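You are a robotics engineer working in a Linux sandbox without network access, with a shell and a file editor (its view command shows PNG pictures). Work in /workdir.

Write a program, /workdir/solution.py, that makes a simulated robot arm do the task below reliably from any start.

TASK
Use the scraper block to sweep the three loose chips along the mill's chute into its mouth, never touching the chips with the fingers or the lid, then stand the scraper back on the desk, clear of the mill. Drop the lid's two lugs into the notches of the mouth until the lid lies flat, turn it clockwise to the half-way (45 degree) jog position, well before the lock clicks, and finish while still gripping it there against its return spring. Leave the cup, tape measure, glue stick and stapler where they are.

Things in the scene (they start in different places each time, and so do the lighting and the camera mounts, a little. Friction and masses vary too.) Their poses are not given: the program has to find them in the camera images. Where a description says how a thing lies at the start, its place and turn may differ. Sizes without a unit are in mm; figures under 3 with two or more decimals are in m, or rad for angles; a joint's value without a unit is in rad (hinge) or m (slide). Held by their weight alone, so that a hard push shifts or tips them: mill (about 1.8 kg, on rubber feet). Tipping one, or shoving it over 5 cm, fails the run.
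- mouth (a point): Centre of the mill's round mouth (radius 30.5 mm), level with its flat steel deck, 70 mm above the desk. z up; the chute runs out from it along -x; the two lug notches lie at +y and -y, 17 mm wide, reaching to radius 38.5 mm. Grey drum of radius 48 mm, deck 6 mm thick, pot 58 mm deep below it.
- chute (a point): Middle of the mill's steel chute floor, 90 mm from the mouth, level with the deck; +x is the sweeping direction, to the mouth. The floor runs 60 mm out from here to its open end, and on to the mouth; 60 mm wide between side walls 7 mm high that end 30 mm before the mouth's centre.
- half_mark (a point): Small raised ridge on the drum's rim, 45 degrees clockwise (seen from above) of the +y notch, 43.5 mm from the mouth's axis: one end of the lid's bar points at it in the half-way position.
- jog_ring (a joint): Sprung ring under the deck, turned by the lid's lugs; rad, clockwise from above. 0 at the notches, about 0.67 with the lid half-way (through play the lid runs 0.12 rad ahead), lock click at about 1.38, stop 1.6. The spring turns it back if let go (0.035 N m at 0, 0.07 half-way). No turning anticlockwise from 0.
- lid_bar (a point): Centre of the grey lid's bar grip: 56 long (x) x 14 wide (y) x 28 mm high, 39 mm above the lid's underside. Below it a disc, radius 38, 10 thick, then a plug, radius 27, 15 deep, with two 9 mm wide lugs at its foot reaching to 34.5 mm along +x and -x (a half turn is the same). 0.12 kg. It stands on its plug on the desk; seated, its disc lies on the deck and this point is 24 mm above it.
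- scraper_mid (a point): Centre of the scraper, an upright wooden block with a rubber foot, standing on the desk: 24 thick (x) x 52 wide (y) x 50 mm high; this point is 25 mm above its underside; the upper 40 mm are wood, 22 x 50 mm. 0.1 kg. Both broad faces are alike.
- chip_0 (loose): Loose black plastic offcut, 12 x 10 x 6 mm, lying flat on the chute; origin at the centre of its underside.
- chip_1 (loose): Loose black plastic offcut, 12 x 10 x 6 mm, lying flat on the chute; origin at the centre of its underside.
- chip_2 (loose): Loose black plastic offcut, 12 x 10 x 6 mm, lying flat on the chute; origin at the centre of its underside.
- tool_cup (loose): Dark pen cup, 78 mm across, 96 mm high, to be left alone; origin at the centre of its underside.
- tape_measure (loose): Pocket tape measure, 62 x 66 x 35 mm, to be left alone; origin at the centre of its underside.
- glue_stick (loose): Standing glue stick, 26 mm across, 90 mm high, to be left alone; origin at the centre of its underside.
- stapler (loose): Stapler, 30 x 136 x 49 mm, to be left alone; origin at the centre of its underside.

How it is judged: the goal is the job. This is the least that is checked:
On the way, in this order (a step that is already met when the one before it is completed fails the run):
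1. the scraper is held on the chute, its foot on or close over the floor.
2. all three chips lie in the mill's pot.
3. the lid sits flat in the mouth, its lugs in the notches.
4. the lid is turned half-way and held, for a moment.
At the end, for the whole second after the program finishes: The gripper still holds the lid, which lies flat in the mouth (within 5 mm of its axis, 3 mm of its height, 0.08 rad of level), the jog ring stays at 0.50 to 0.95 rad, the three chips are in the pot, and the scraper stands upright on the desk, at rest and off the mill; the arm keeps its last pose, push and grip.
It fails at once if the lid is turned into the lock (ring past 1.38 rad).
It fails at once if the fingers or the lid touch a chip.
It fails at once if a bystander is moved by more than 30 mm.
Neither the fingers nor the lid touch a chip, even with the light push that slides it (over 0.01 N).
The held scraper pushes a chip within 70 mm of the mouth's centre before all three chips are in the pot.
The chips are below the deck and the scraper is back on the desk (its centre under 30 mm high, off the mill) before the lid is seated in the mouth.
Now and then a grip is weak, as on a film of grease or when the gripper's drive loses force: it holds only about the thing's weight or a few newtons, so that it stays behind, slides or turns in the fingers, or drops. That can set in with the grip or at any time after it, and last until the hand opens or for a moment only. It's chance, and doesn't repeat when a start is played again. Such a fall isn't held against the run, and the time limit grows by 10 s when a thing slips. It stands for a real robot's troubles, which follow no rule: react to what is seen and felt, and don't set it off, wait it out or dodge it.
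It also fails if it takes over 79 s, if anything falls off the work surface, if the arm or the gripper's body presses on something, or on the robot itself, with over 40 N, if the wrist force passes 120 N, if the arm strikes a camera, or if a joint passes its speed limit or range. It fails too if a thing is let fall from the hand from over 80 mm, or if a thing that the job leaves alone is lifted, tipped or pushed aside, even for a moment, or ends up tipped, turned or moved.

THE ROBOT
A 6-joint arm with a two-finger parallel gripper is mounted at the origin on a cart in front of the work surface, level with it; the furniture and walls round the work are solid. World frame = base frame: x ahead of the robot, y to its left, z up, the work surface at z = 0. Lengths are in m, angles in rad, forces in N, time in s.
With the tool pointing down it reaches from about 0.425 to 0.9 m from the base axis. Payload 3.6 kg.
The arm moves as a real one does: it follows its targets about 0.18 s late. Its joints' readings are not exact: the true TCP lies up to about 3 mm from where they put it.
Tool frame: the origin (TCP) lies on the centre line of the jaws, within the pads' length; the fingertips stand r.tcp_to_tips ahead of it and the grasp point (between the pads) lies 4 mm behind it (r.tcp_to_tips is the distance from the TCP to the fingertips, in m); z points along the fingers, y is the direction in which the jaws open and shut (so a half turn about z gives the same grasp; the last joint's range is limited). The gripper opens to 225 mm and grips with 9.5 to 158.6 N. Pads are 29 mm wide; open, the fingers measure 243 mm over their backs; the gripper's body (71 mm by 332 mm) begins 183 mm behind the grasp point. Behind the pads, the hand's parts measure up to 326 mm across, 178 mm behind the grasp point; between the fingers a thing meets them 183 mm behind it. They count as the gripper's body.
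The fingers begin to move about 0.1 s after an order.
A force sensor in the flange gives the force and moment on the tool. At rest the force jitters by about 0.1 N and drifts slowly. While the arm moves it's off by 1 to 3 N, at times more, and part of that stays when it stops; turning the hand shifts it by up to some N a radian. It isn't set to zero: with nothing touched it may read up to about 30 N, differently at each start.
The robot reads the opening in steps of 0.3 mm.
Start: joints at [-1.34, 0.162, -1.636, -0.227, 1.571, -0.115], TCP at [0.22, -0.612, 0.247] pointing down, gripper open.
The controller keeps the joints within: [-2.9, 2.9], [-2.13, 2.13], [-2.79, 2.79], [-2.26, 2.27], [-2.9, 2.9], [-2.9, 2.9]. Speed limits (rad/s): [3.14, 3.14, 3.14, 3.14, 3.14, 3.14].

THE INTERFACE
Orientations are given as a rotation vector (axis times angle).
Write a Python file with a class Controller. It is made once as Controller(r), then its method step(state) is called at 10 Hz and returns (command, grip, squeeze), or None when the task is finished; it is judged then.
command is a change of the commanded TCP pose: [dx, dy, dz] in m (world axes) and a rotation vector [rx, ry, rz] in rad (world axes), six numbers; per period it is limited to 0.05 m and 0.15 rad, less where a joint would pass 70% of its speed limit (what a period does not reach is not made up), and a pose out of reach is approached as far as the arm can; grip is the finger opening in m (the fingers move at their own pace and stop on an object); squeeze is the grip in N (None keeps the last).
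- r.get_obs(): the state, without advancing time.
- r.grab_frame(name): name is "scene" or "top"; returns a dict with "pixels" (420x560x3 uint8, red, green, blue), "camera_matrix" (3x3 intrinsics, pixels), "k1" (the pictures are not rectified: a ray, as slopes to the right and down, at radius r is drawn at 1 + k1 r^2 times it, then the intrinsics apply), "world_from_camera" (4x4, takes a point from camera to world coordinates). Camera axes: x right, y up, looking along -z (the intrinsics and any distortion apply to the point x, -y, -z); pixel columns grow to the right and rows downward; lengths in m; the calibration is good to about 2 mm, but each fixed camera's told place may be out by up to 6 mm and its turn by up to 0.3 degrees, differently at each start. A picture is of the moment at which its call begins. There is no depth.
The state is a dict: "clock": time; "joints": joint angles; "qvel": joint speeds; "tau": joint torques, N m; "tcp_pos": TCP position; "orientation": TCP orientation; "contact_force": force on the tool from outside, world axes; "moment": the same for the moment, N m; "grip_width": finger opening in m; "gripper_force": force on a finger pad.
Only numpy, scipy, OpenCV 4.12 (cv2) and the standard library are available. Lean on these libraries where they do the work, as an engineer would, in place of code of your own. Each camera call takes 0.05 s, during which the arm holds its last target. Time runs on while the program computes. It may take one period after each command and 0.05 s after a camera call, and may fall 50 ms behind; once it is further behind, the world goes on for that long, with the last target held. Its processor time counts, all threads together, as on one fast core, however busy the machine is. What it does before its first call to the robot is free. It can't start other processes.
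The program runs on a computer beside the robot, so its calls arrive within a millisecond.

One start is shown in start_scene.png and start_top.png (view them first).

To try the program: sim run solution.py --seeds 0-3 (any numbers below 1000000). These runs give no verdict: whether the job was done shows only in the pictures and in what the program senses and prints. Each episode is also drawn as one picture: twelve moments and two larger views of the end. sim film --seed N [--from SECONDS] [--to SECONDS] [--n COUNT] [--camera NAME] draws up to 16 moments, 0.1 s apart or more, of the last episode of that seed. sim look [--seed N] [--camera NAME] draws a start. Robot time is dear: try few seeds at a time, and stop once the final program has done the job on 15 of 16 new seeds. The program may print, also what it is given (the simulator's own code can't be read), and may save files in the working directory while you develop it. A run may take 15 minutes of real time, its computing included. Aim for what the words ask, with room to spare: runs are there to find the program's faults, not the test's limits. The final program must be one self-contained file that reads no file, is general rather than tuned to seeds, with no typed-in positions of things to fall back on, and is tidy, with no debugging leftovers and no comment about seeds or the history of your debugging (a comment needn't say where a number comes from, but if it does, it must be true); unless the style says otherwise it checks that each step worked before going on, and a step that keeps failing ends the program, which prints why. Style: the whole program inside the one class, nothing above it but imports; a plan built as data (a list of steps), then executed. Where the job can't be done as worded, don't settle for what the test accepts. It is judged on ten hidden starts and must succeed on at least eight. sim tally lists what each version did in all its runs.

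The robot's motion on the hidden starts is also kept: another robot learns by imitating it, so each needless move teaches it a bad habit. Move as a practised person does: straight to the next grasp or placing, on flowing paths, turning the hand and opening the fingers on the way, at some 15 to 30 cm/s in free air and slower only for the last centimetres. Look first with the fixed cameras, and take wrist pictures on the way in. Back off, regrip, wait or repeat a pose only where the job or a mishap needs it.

View /workdir/start_scene.png

View /workdir/start_top.png

```bash
cd /workdir; ls -la; sim --help; sim run --help; sim look --help; sim film --help; nproc; python3 -c "import cv2,scipy,numpy;print(cv2.__version__,scipy.__version__,numpy.__version__)"
```

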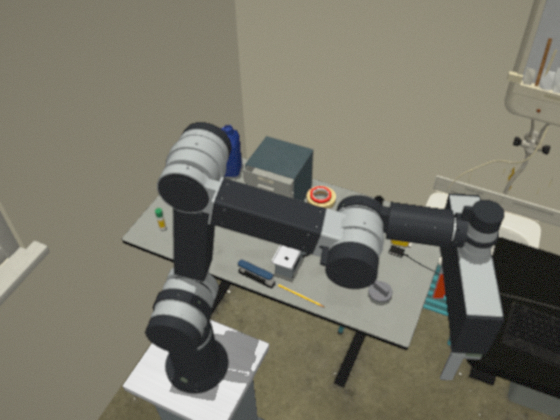

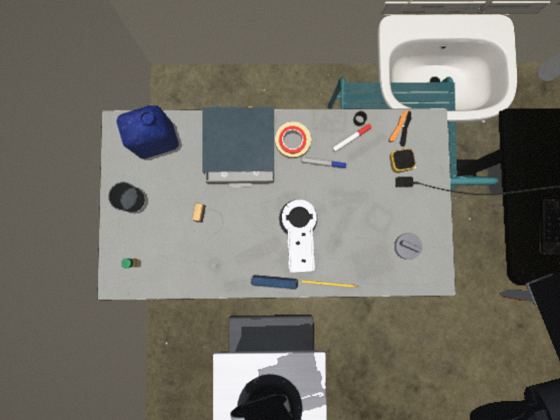

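```text
total 696
drwxr-xr-x  3 agent agent   4096 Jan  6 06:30 .
drwxr-xr-x 23 root  root    4096 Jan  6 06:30 ..
drwxr-xr-x  2 agent agent   4096 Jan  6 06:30 pics
-rw-r--r--  1 agent agent 347988 Jan  1  1970 start_scene.png
-rw-r--r--  1 agent agent 348820 Jan  1  1970 start_top.png
usage: sim [-h] {run,look,film,tally} ...

positional arguments:
  {run,look,film,tally}

options:
  -h, --help            show this help message and exit
usage: sim run [-h] [--seeds SEEDS] [--film] program

positional arguments:
  program

options:
  -h, --help     show this help message and exit
  --seeds SEEDS
  --film
usage: sim look [-h] [--seed SEED] [--camera CAMERA]

options:
  -h, --help       show this help message and exit
  --seed SEED
  --camera CAMERA
usage: sim film [-h] [--seed SEED] [--from START] [--to STOP] [--n N]
                [--camera CAMERA]

options:
  -h, --help       show this help message and exit
  --seed SEED
  --from START
  --to STOP
  --n N
  --camera CAMERA
4
4.12.0 1.16.1 2.3.5
```

```bash
cd /workdir; mkdir -p dev; cat > dev/grab.py <<'E'
import numpy as np, cv2, pickle, os, time
class Controller:
    def __init__(s, r):
        s.r=r
        print([a for a in dir(r) if not a.startswith('_')], r.tcp_to_tips)
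        o=r.get_obs(); print(o)
        d={n:r.grab_frame(n) for n in ('top','scene')}
        d['top2']=r.grab_frame('top')
        for n in ('top','scene'):
            print({k:v for k,v in d[n].items() if k!='pixels'})
        d['obs']=o
        i=0
        while os.path.exists(f'/workdir/dev/f{i}.pkl'): i+=1
        pickle.dump(d,open(f'/workdir/dev/f{i}.pkl','wb'))
    def step(s,st): return None
E
sim run dev/grab.py --seeds 0-1; for i in 1 2 3 4 5 6; do sim look --seed $i --camera top; done; ls pics dev
```

```text
seed 0: ran (1.45 s)
  peaks (forces smoothed over 0.04 s; joint_speed as a share of its limit): {'wrist_N': 0.28, 'joint_speed': 0.0}
  printed:
    ['Unreachable', 'get_obs', 'grab_frame', 'tcp_to_tips'] 0.008
    {'clock': 0.0, 'joints': array([-1.34032194,  0.16183058, -1.63625307, -0.22641675,  1.57079951,
           -0.11535607]), 'qvel': array([ 0.000654  , -0.00057923, -0.00172281, -0.00121409, -0.0013534 ,
           -0.00029182]), 'tau': array([ 5.50452024e-03, -5.96352260e+01,  4.59367236e+01, -1.10730455e+01,
            3.76517579e-03,  2.45240186e-03]), 'tcp_pos': array([ 0.22025643, -0.6112835 ,  0.2460628 ]), 'orientation': array([-2.57004772e+00,  1.80576979e+00,  1.01747208e-03]), 'contact_force': array([  6.84553913,  13.23291419, -22.16996511]), 'moment': array([ 0.44122714, -0.02041535,  0.12559878]), 'gripper_force': 0.0, 'grip_width': 0.224924}
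    {'camera_matrix': array([[488.48612879,   0.        , 280.83352996],
           [  0.        , 488.48612879, 205.95963823],
           [  0.        ,   0.        ,   1.        ]]), 'k1': 0.004873371433502102, 'world_from_camera': array([[ 2.67937588e-03,  9.96942174e-01, -7.80968817e-02,
             4.45473090e-01],
           [-9.99995125e-01,  2.79638940e-03,  1.38898894e-03,
            -1.63774185e-02],
           [ 1.60313095e-03,  7.80927794e-02,  9.96944807e-01,
             1.40135916e+00],
           [ 0.00000000e+00,  0.00000000e+00,  0.00000000e+00,
             1.00000000e+00]])}
    {'camera_matrix': array([[553.15889861,   0.        , 284.31082611],
           [  0.        , 553.15889861, 221.67184858],
           [  0.        ,   0.        ,   1.        ]]), 'k1': -0.1111251853634564, 'world_from_camera': array([[ 0.41570869,  0.6796515 , -0.60436754, -0.588759  ],
           [-0.90919177,  0.29330967, -0.29553301, -0.59053707],
           [-0.02359261,  0.67234164,  0.73986493,  1.42722009],
           [ 0.        ,  0.        ,  0.        ,  1.        ]])}
seed 1: ran (1.45 s)
  peaks (forces smoothed over 0.04 s; joint_speed as a share of its limit): {'wrist_N': 0.28, 'joint_speed': 0.0}
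  printed:
    ['Unreachable', 'get_obs', 'grab_frame', 'tcp_to_tips'] 0.008
    {'clock': 0.0, 'joints': array([-1.34029576,  0.16185457, -1.63628958, -0.22644281,  1.57080691,
           -0.11528683]), 'qvel': array([-0.00051444,  0.00024444, -0.0014736 , -0.00058119,  0.00189801,
            0.00118248]), 'tau': array([ 6.85977145e-03, -5.96434212e+01,  4.59398168e+01, -1.10721174e+01,
            1.06712343e-02,  5.77239666e-03]), 'tcp_pos': array([ 0.22027343, -0.61126968,  0.24603255]), 'orientation': array([-2.56998559e+00,  1.80580880e+00,  1.05016544e-03]), 'contact_force': array([  1.99153836, -12.56128746,  -5.71536738]), 'moment': array([0.04613661, 0.00395706, 0.02922457]), 'gripper_force': 0.0, 'grip_width': 0.224924}
    {'camera_matrix': array([[488.48612879,   0.        , 280.83352996],
           [  0.        , 488.48612879, 205.95963823],
           [  0.        ,   0.        ,   1.        ]]), 'k1': 0.004873371433502102, 'world_from_camera': array([[-0.01929425,  0.99836209, -0.05385968,  0.44524932],
           [-0.99979942, -0.01897653,  0.00640437, -0.02706801],
           [ 0.00537181,  0.05397244,  0.99852798,  1.39687541],
           [ 0.        ,  0.        ,  0.        ,  1.        ]])}
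    {'camera_matrix': array([[553.15889861,   0.        , 284.31082611],
           [  0.        , 553.15889861, 221.67184858],
           [  0.        ,   0.        ,   1.        ]]), 'k1': -0.1111251853634564, 'world_from_camera': array([[ 0.43497983,  0.66175889, -0.61062895, -0.5725879 ],
           [-0.90043166,  0.31672299, -0.29817675, -0.57215223],
           [-0.00392089,  0.67953051,  0.73363677,  1.42988923],
           [ 0.        ,  0.        ,  0.        ,  1.        ]])}
2 run
picture: /workdir/pics/look_1.png
picture: /workdir/pics/look_2.png
picture: /workdir/pics/look_3.png
picture: /workdir/pics/look_4.png
picture: /workdir/pics/look_5.png
picture: /workdir/pics/look_6.png
dev:
f0.pkl
f1.pkl
grab.py

pics:
look_1.png
look_2.png
look_3.png
look_4.png
look_5.png
look_6.png
```

```bash
cd /workdir; python3 -c "
import cv2,numpy as np
ims=[cv2.imread(f'pics/look_{i}.png') for i in range(1,7)]
print(ims[0].shape)
c=[cv2.resize(i[80:330,70:490],None,fx=2.2,fy=2.2,interpolation=cv2.INTER_CUBIC) for i in ims]
cv2.imwrite('dev/a.png',np.vstack([np.hstack(c[i:i+2]) for i in (0,2,4)]))
import pickle
d=pickle.load(open('dev/f0.pkl','rb'))
cv2.imwrite('dev/b.png',cv2.resize(d['top']['pixels'][160:300,170:450,::-1],None,fx=6,fy=6,interpolation=cv2.INTER_CUBIC))
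print(np.std(d['top']['pixels'].astype(float)-d['top2']['pixels']))
"
```

View /workdir/dev/a.png

View /workdir/dev/b.png

```text
(420, 560, 3)
2.715497161164419
```

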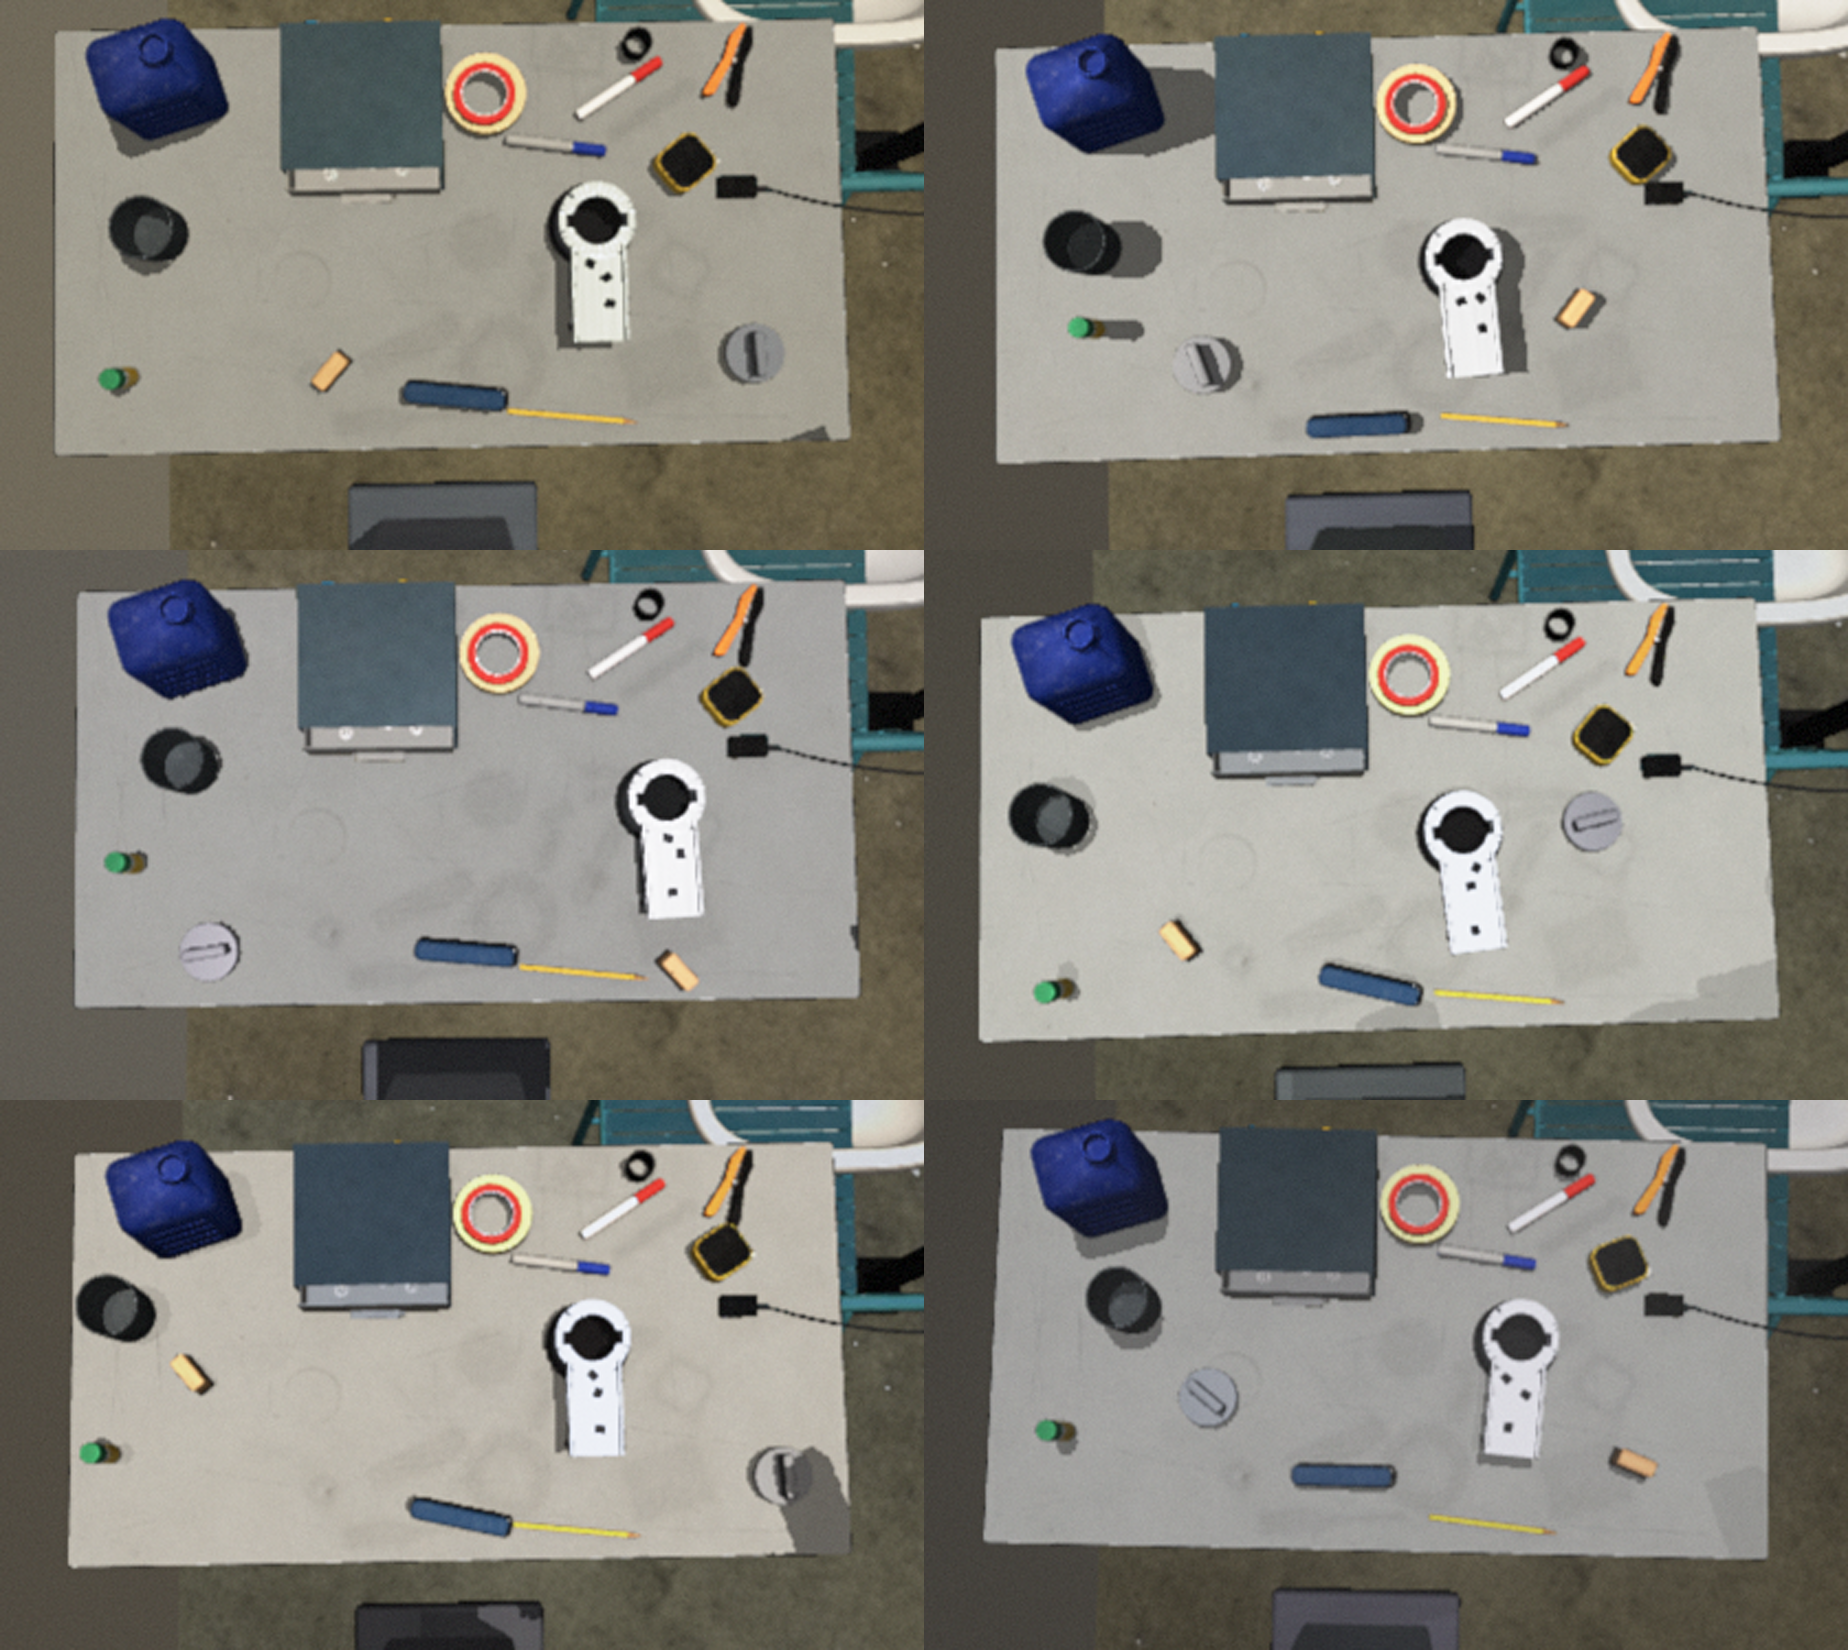

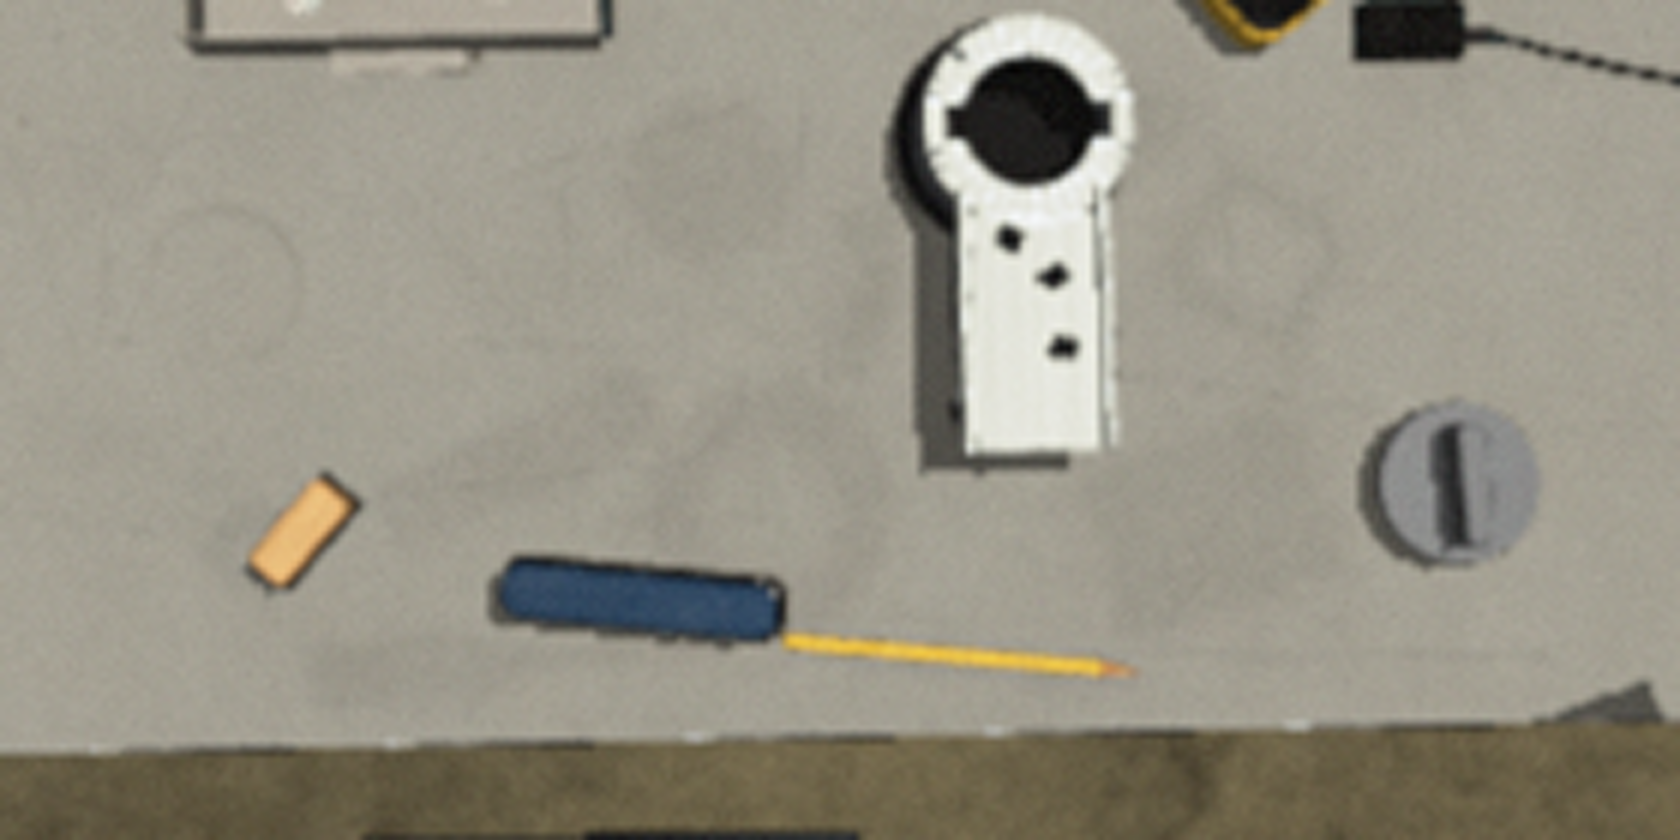

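```bash
cd /workdir; cat > dev/survey.py <<'E'
import numpy as np, cv2, pickle, os
from scipy.spatial.transform import Rotation as R
class Controller:
    def __init__(s, r):
        s.r=r; s.fr=[]; s.log=[]
        o=r.get_obs(); s.p=o['tcp_pos'].copy()
        s.R=R.from_rotvec(o['orientation']); m=s.R.as_matrix(); s.yaw=np.arctan2(m[1,0],m[0,0]); print(m,s.yaw)
        s.g=s.run(); s.w=0.08
    def snap(s):
        for n in('top','scene'):
            o=s.r.get_obs(); f=s.r.grab_frame(n); s.fr.append((n,o,f))
    def run(s):
        s.snap()
        for p,yaw in [((.5,-.35,.13),-1.2),((.55,-.12,.13),0),((.55,-.12,.13),-1.57),((.5,.1,.13),-.7),((.48,.3,.13),0.5),((.62,-.15,.13),1.2),((.35,-.55,.22),0)]:
            p=np.array(p); p0=s.p.copy(); y0=s.yaw
            n=int(max(np.linalg.norm(p-p0)/.025,abs(yaw-y0)/.07))+3
            for i in range(1,n+6):
                u=min(i/n,1); u=u*u*(3-2*u)
                q=p0+(p-p0)*u; y=y0+(yaw-y0)*u
                c=np.r_[q-s.p,0,0,y-s.yaw]; s.p=q; s.yaw=y
                yield c
            s.snap()
        i=0
        while os.path.exists(f'/workdir/dev/s{i}.pkl'): i+=1
        pickle.dump((s.fr,s.log),open(f'/workdir/dev/s{i}.pkl','wb'))
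    def step(s,st):
        s.log.append((st,s.p.copy(),s.yaw))
        c=next(s.g,None)
        return None if c is None else (c,s.w,20)
E
sim run dev/survey.py --seeds 2; python3 -c "
import cv2,numpy as np,pickle
fr,log=pickle.load(open('dev/s0.pkl','rb'))
for k,n in enumerate(('top','scene')):
    ims=[f['pixels'][:,:,::-1] for m,o,f in fr if m==n]
    cv2.imwrite(f'dev/{n}.png',np.vstack([np.hstack(ims[i:i+3]) for i in (1,4)]))
np.set_printoptions(precision=4,suppress=True,linewidth=200)
for m,o,f in fr[::2]: print(o['clock'],o['joints'],o['tcp_pos'],o['contact_force'])
for st,p,y in log[:50]: print(round(st['clock'],2),p,st['tcp_pos']-p,st['contact_force'],st['moment'],st['grip_width'])
"
```

View /workdir/dev/top.png

View /workdir/dev/scene.png

```text
seed 2: ran (19.7 s)
  peaks (forces smoothed over 0.04 s; joint_speed as a share of its limit): {'wrist_N': 38.89, 'joint_speed': 0.34}
  printed:
    [[ 3.38950866e-01 -9.40804049e-01 -2.25974822e-04]
     [-9.40803638e-01 -3.38950930e-01  8.84452675e-04]
     [-9.08691035e-04 -8.71880654e-05 -9.99999583e-01]] -1.2249946511322074
seed 2 drawn, picture: /workdir/pics/film_3_2.png
1 run
0.0 [-1.3403  0.1619 -1.6363 -0.2264  1.5708 -0.1153] [ 0.2203 -0.6113  0.246 ] [ -0.5111  -4.8311 -19.0113]
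2.4 [-0.7342  0.1841 -1.9765 -0.5902  1.5708  0.4661] [ 0.5    -0.3505  0.1307] [ -0.8807  -5.1054 -18.2704]
5.0 [-0.3487  0.0814 -2.1003 -0.6109  1.5708 -0.3483] [ 0.55   -0.1204  0.1304] [ -0.7294  -3.0101 -19.1005]
8.1 [-0.3484  0.0813 -2.1003 -0.6108  1.5708  1.2212] [ 0.55   -0.1202  0.1305] [ -0.9003  -5.9876 -18.7665]
10.2 [ 0.0494 -0.042  -2.2273 -0.6158  1.5708  0.7498] [0.5005 0.0996 0.1308] [ -0.2266  -4.5445 -18.8169]
12.8 [ 0.4255  0.0875 -2.0935 -0.6103  1.5708 -0.0744] [0.4799 0.2996 0.1305] [ -1.6236  -2.5274 -18.7542]
15.5 [-0.355   0.2419 -1.9008 -0.572   1.5712 -1.5553] [ 0.6201 -0.1499  0.1305] [ -3.0425  -1.6236 -18.4009]
18.3 [-1.1189  0.1822 -1.689  -0.3003  1.5703 -1.1193] [ 0.35   -0.5502  0.2204] [ -0.531   -2.2076 -18.3972]
0.0 [ 0.2203 -0.6113  0.246 ] [0. 0. 0.] [ -0.5111  -4.8311 -19.0113] [ 0.1066 -0.2853  0.0718] 0.224924
0.2 [ 0.2228 -0.6089  0.245 ] [-0.0025 -0.0023  0.001 ] [ -0.615   -4.9891 -18.9632] [ 0.1047 -0.283   0.0651] 0.224924
0.3 [ 0.2299 -0.6023  0.2421] [-0.0088 -0.0086  0.004 ] [ -1.65    -7.3188 -18.183 ] [-0.2191 -0.2171  0.055 ] 0.216614
0.4 [ 0.241  -0.5919  0.2374] [-0.0152 -0.0149  0.0069] [ -2.4436  -6.2894 -18.6817] [-0.0496 -0.1545  0.0665] 0.203595
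0.5 [ 0.2556 -0.5783  0.2314] [-0.0208 -0.0203  0.0092] [ -1.6929  -6.5782 -18.2886] [-0.0191 -0.1735  0.0869] 0.190299
0.6 [ 0.273  -0.562   0.2241] [-0.0257 -0.0249  0.0113] [ -2.432   -5.5497 -18.2976] [-0.0104 -0.1881  0.0806] 0.176726
0.7 [ 0.2928 -0.5435  0.216 ] [-0.0298 -0.0289  0.0131] [  0.1033  -5.2278 -17.5769] [ 0.0137 -0.2125  0.0544] 0.16315300000000002
0.8 [ 0.3143 -0.5235  0.207 ] [-0.033  -0.0323  0.0147] [ -1.6619  -5.7211 -16.221 ] [ 0.0675 -0.2462  0.0734] 0.14985700000000002
0.9 [ 0.3369 -0.5023  0.1976] [-0.0355 -0.0348  0.0158] [  0.0811  -6.9269 -17.7399] [ 0.0654 -0.2282  0.0468] 0.13628400000000002
1.0 [ 0.3601 -0.4806  0.188 ] [-0.037  -0.0364  0.0164] [ -0.702   -4.4301 -16.983 ] [ 0.084  -0.2534  0.0712] 0.122711
1.1 [ 0.3834 -0.4589  0.1784] [-0.0376 -0.037   0.0167] [ -0.2146  -5.4521 -17.8005] [ 0.1141 -0.2943  0.0694] 0.109138
1.2 [ 0.406  -0.4378  0.169 ] [-0.0373 -0.0367  0.0171] [ -1.8353  -5.3797 -19.7509] [ 0.1281 -0.3167  0.0598] 0.09584200000000001
1.3 [ 0.4275 -0.4177  0.1601] [-0.0358 -0.036   0.0194] [ -0.3113  -6.7181 -18.3805] [ 0.2068 -0.2783  0.0601] 0.083377
1.4 [ 0.4472 -0.3993  0.1519] [-0.0333 -0.0341  0.0199] [  0.9934  -6.4704 -20.618 ] [ 0.2023 -0.3156  0.0749] 0.08033
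1.5 [ 0.4647 -0.383   0.1446] [-0.0302 -0.031   0.0187] [  0.8352  -5.5039 -20.1783] [ 0.2073 -0.338   0.0826] 0.080053
1.6 [ 0.4793 -0.3694  0.1386] [-0.0261 -0.027   0.017 ] [  0.3747  -3.0792 -19.5239] [ 0.2104 -0.3614  0.0794] 0.080053
1.7 [ 0.4904 -0.359   0.134 ] [-0.0211 -0.022   0.0148] [  0.5452  -4.8493 -19.9232] [ 0.2498 -0.3529  0.086 ] 0.080053
1.8 [ 0.4975 -0.3523  0.131 ] [-0.015  -0.0161  0.0122] [  0.0808  -3.8543 -18.8477] [ 0.27   -0.4049  0.0574] 0.080053
1.9 [ 0.5  -0.35  0.13] [-0.0082 -0.0093  0.0079] [  0.1424  -4.2024 -17.6349] [ 0.2738 -0.4302  0.0806] 0.080053
2.0 [ 0.5  -0.35  0.13] [-0.0031 -0.0038  0.0041] [ -0.4293  -3.4106 -19.5685] [ 0.2426 -0.3983  0.0667] 0.080053
2.1 [ 0.5  -0.35  0.13] [-0.001  -0.0016  0.0022] [ -0.0922  -4.8845 -19.1527] [ 0.1667 -0.3397  0.0865] 0.080053
2.2 [ 0.5  -0.35  0.13] [-0.0003 -0.0008  0.0013] [ -0.7747  -4.9297 -18.7498] [ 0.136  -0.2953  0.062 ] 0.080053
2.3 [ 0.5  -0.35  0.13] [-0.0001 -0.0006  0.0009] [ -0.6014  -5.0433 -18.5354] [ 0.0897 -0.275   0.0657] 0.080053
2.4 [ 0.5  -0.35  0.13] [ 0.     -0.0005  0.0007] [ -0.8807  -5.1054 -18.2704] [ 0.1101 -0.2586  0.0762] 0.080053
2.6 [ 0.5004 -0.3483  0.13  ] [-0.0002 -0.002   0.0006] [ -0.8813  -5.411  -18.4289] [ 0.09   -0.2547  0.0583] 0.080053
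2.7 [ 0.5014 -0.3436  0.13  ] [-0.0011 -0.0056  0.0001] [ -1.0303  -6.1788 -17.9991] [ 0.0374 -0.2508  0.0808] 0.080053
2.8 [ 0.503 -0.336  0.13 ] [-0.0024 -0.0095 -0.0016] [ -1.2973  -6.0493 -19.3048] [ 0.022  -0.2593  0.0649] 0.080053
2.9 [ 0.5052 -0.3261  0.13  ] [-0.0038 -0.0133 -0.0033] [ -1.6683  -4.9208 -20.2252] [ 0.0283 -0.2425  0.0422] 0.080053
3.0 [ 0.5078 -0.3141  0.13  ] [-0.0043 -0.0172 -0.0026] [ -0.2699  -6.2964 -18.0049] [ 0.0306 -0.2845  0.0733] 0.080053
3.1 [ 0.5108 -0.3003  0.13  ] [-0.0049 -0.0206 -0.0022] [ -0.271   -5.0797 -19.3028] [ 0.0583 -0.2553  0.0582] 0.080053
3.2 [ 0.5141 -0.2852  0.13  ] [-0.0054 -0.0233 -0.0021] [ -1.2546  -5.9977 -18.3378] [ 0.0949 -0.2542  0.0579] 0.080053
3.3 [ 0.5176 -0.269   0.13  ] [-0.0059 -0.0255 -0.0021] [ -0.0721  -6.655  -18.386 ] [ 0.1181 -0.2388  0.0484] 0.080053
3.4 [ 0.5213 -0.2522  0.13  ] [-0.0062 -0.027  -0.0021] [ -0.4816  -4.9408 -18.3019] [ 0.1536 -0.2476  0.044 ] 0.080053
3.5 [ 0.525 -0.235  0.13 ] [-0.0063 -0.028  -0.002 ] [ -0.6079  -4.2227 -18.2767] [ 0.1864 -0.2229  0.0494] 0.080053
3.6 [ 0.5287 -0.2178  0.13  ] [-0.0064 -0.0285 -0.002 ] [ -0.8423  -4.5157 -18.1973] [ 0.2326 -0.1998  0.0571] 0.080053
3.7 [ 0.5324 -0.201   0.13  ] [-0.0063 -0.0283 -0.002 ] [ -0.1469  -5.4008 -18.2468] [ 0.2469 -0.1919  0.0253] 0.080053
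3.8 [ 0.5359 -0.1848  0.13  ] [-0.0062 -0.0276 -0.002 ] [ -0.1523  -2.5905 -17.1379] [ 0.2671 -0.1676  0.0332] 0.080053
3.9 [ 0.5392 -0.1697  0.13  ] [-0.006  -0.0262 -0.002 ] [ -0.9672  -2.6764 -17.8345] [ 0.2791 -0.1291  0.0304] 0.080053
4.0 [ 0.5422 -0.1559  0.13  ] [-0.0056 -0.0243 -0.002 ] [  0.5092  -1.6516 -18.9212] [ 0.3091 -0.1355  0.0194] 0.080053
4.1 [ 0.5448 -0.1439  0.13  ] [-0.0051 -0.0218 -0.002 ] [ -0.3238  -3.6757 -18.9481] [ 0.3264 -0.108   0.0401] 0.080053
4.2 [ 0.547 -0.134  0.13 ] [-0.0045 -0.0187 -0.002 ] [ -0.9762  -2.3474 -18.2748] [ 0.3463 -0.0978  0.0156] 0.080053
4.3 [ 0.5486 -0.1264  0.13  ] [-0.0038 -0.015  -0.002 ] [  0.197   -2.1878 -18.9375] [ 0.3891 -0.0824  0.0002] 0.080053
4.4 [ 0.5496 -0.1217  0.13  ] [-0.0029 -0.0108 -0.0019] [ -1.4322  -2.4695 -19.4354] [ 0.3815 -0.0754  0.0102] 0.080053
4.5 [ 0.55 -0.12  0.13] [-0.0017 -0.0061 -0.0013] [ -1.7622  -1.1345 -17.7111] [ 0.3951 -0.0527  0.0128] 0.080053
4.6 [ 0.55 -0.12  0.13] [-0.0008 -0.0025 -0.0006] [ -0.4843  -2.4441 -18.4181] [ 0.3849 -0.0516  0.0024] 0.080053
4.7 [ 0.55 -0.12  0.13] [-0.0003 -0.001  -0.0001] [ -0.8312  -3.2122 -18.3223] [ 0.3154 -0.0383  0.0074] 0.080053
4.8 [ 0.55 -0.12  0.13] [-0.0001 -0.0006  0.0002] [ -0.5527  -2.9282 -18.9286] [ 0.3064 -0.0135 -0.0022] 0.080053
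4.9 [ 0.55 -0.12  0.13] [-0.     -0.0004  0.0003] [ -0.8101  -3.0666 -18.9893] [ 0.2776  0.007  -0.0045] 0.080053
5.0 [ 0.55 -0.12  0.13] [-0.     -0.0004  0.0004] [ -0.7294  -3.0101 -19.1005] [ 0.2989 -0.0143  0.0006] 0.080053
5.2 [ 0.55 -0.12  0.13] [-0.     -0.0003  0.0005] [ -0.6912  -2.8465 -19.1255] [ 0.3067  0.0002 -0.0178] 0.080053
```

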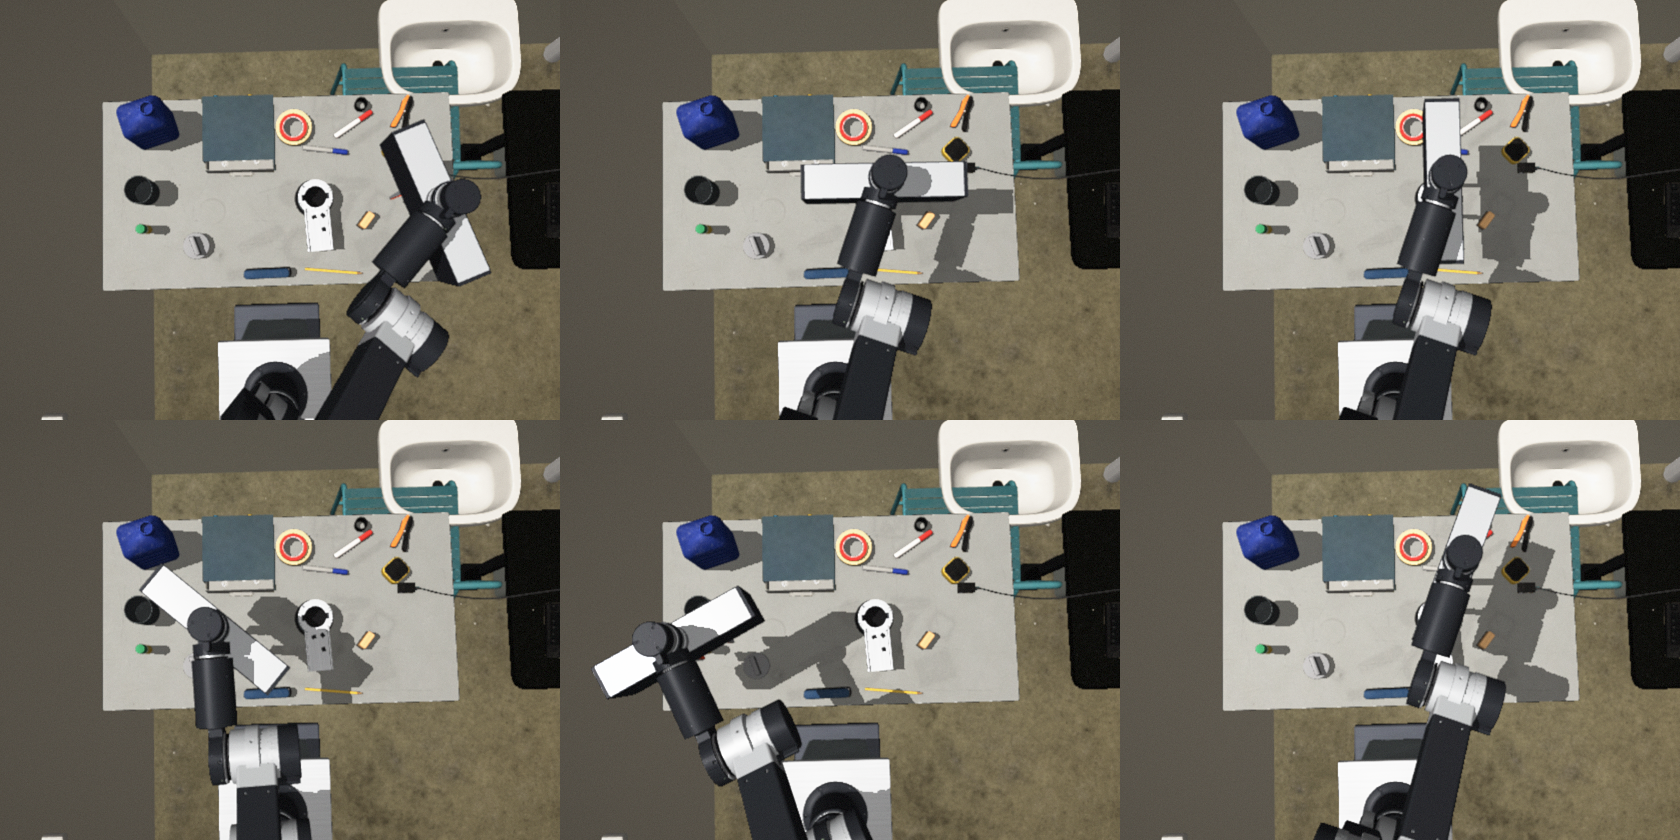

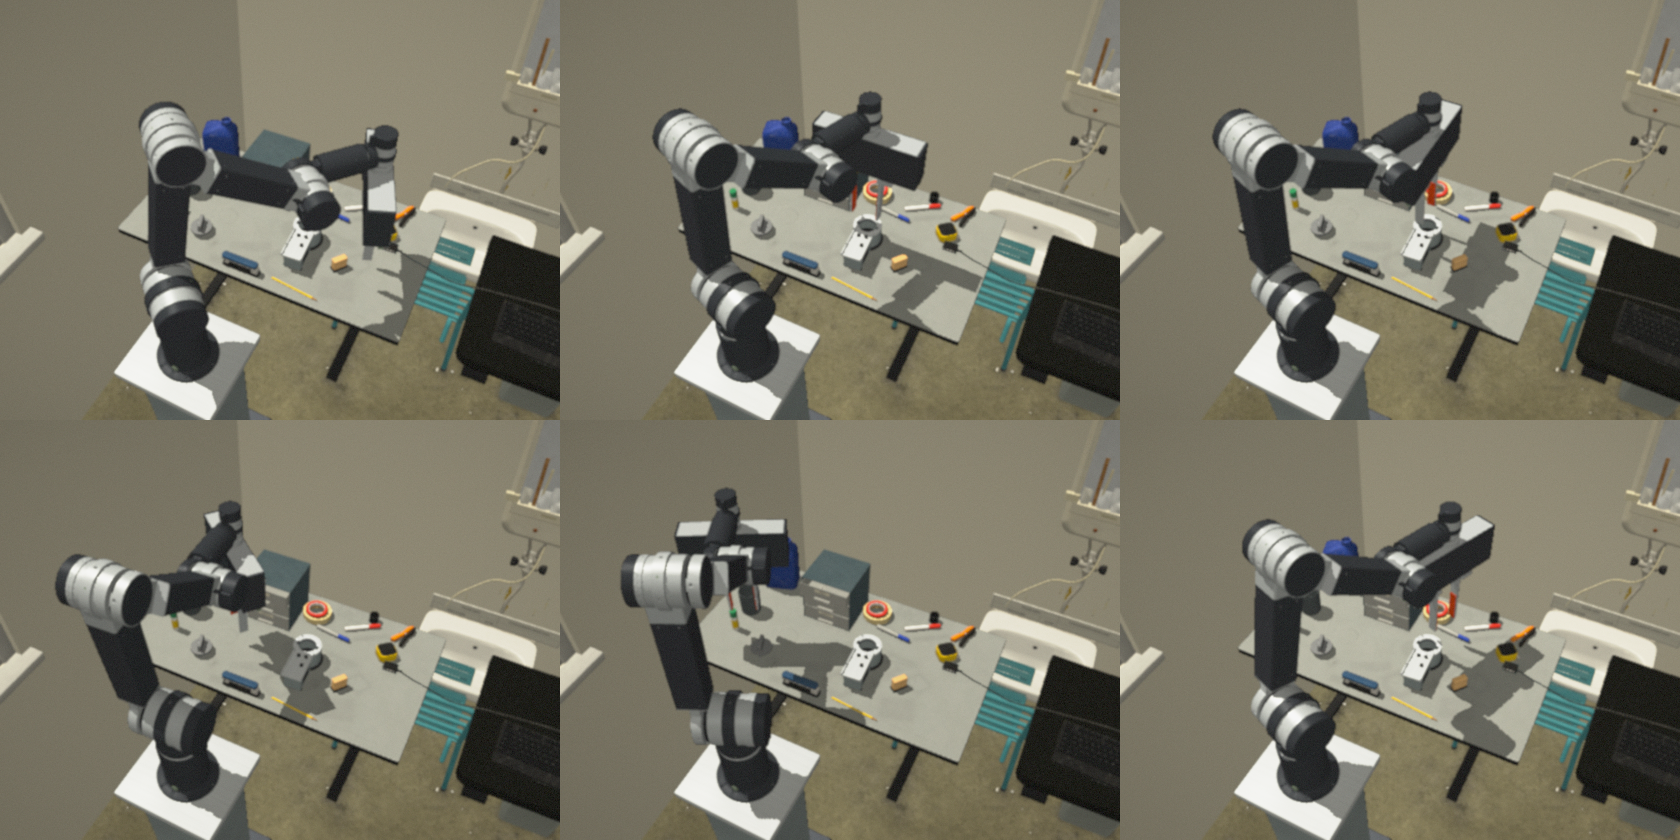

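```bash
cd /workdir; python3 -c "
import cv2,numpy as np,pickle
fr,log=pickle.load(open('dev/s0.pkl','rb'))
np.set_printoptions(precision=4,suppress=True,linewidth=200)
f0=log[0][0]['contact_force']
for st,p,y in log:
  if np.linalg.norm(st['contact_force']-f0)>5.5: print(round(st['clock'],2),p,y,st['tcp_pos']-p,st['contact_force']-f0,st['moment'])
t=[f['pixels'][:,:,::-1] for m,o,f in fr if m=='top']
s=[f['pixels'][:,:,::-1] for m,o,f in fr if m=='scene']
z=lambda i:cv2.resize(i,None,fx=4,fy=4,interpolation=cv2.INTER_CUBIC)
cv2.imwrite('dev/a.png',np.vstack([np.hstack([z(t[2][100:300,220:440]),z(t[1][100:300,320:540])]),np.hstack([z(s[2][90:290,190:410]),z(s[6][70:270,190:410])])]))
"
```

View /workdir/dev/a.png

View /workdir/pics/film_3_2.png

```text
13.3 [0.4933 0.2572 0.13  ] 0.5665154950869237 [-0.0057  0.0273  0.0007] [-2.1408  5.7508  0.6854] [ 0.4021  0.1523 -0.0301]
14.3 [ 0.5837 -0.0333  0.13  ] 1.0185185185185186 [-0.0158  0.0536  0.0005] [-37.1415  27.1046  16.8786] [ 8.2206 11.4469  0.6586]
14.4 [ 0.5922 -0.0608  0.13  ] 1.0612244897959182 [-0.019   0.0556 -0.003 ] [-15.4327  26.745  -14.7056] [ 3.7058  2.3255 -0.0252]
15.9 [ 0.6063 -0.1703  0.1346] 1.1391435011269722 [ 0.0111  0.0131 -0.0039] [-1.1447  5.1368 -1.7162] [ 0.2733  0.2098 -0.0222]
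16.1 [ 0.5845 -0.2026  0.1418] 1.0422238918106688 [ 0.0195  0.0245 -0.0051] [-2.4017  5.2013 -0.0045] [ 0.2732  0.1572 -0.0405]
16.9 [ 0.4486 -0.4039  0.1871] 0.4381667918858 [ 0.0282  0.0469 -0.0145] [-2.1955  1.4898  4.9664] [ 0.2276  0.1119 -0.0371]
17.1 [ 0.4146 -0.4543  0.1985] 0.287152516904583 [ 0.0267  0.0444 -0.0122] [ 0.3881  5.5973 -1.0118] [ 0.1936  0.1201 -0.0335]
```

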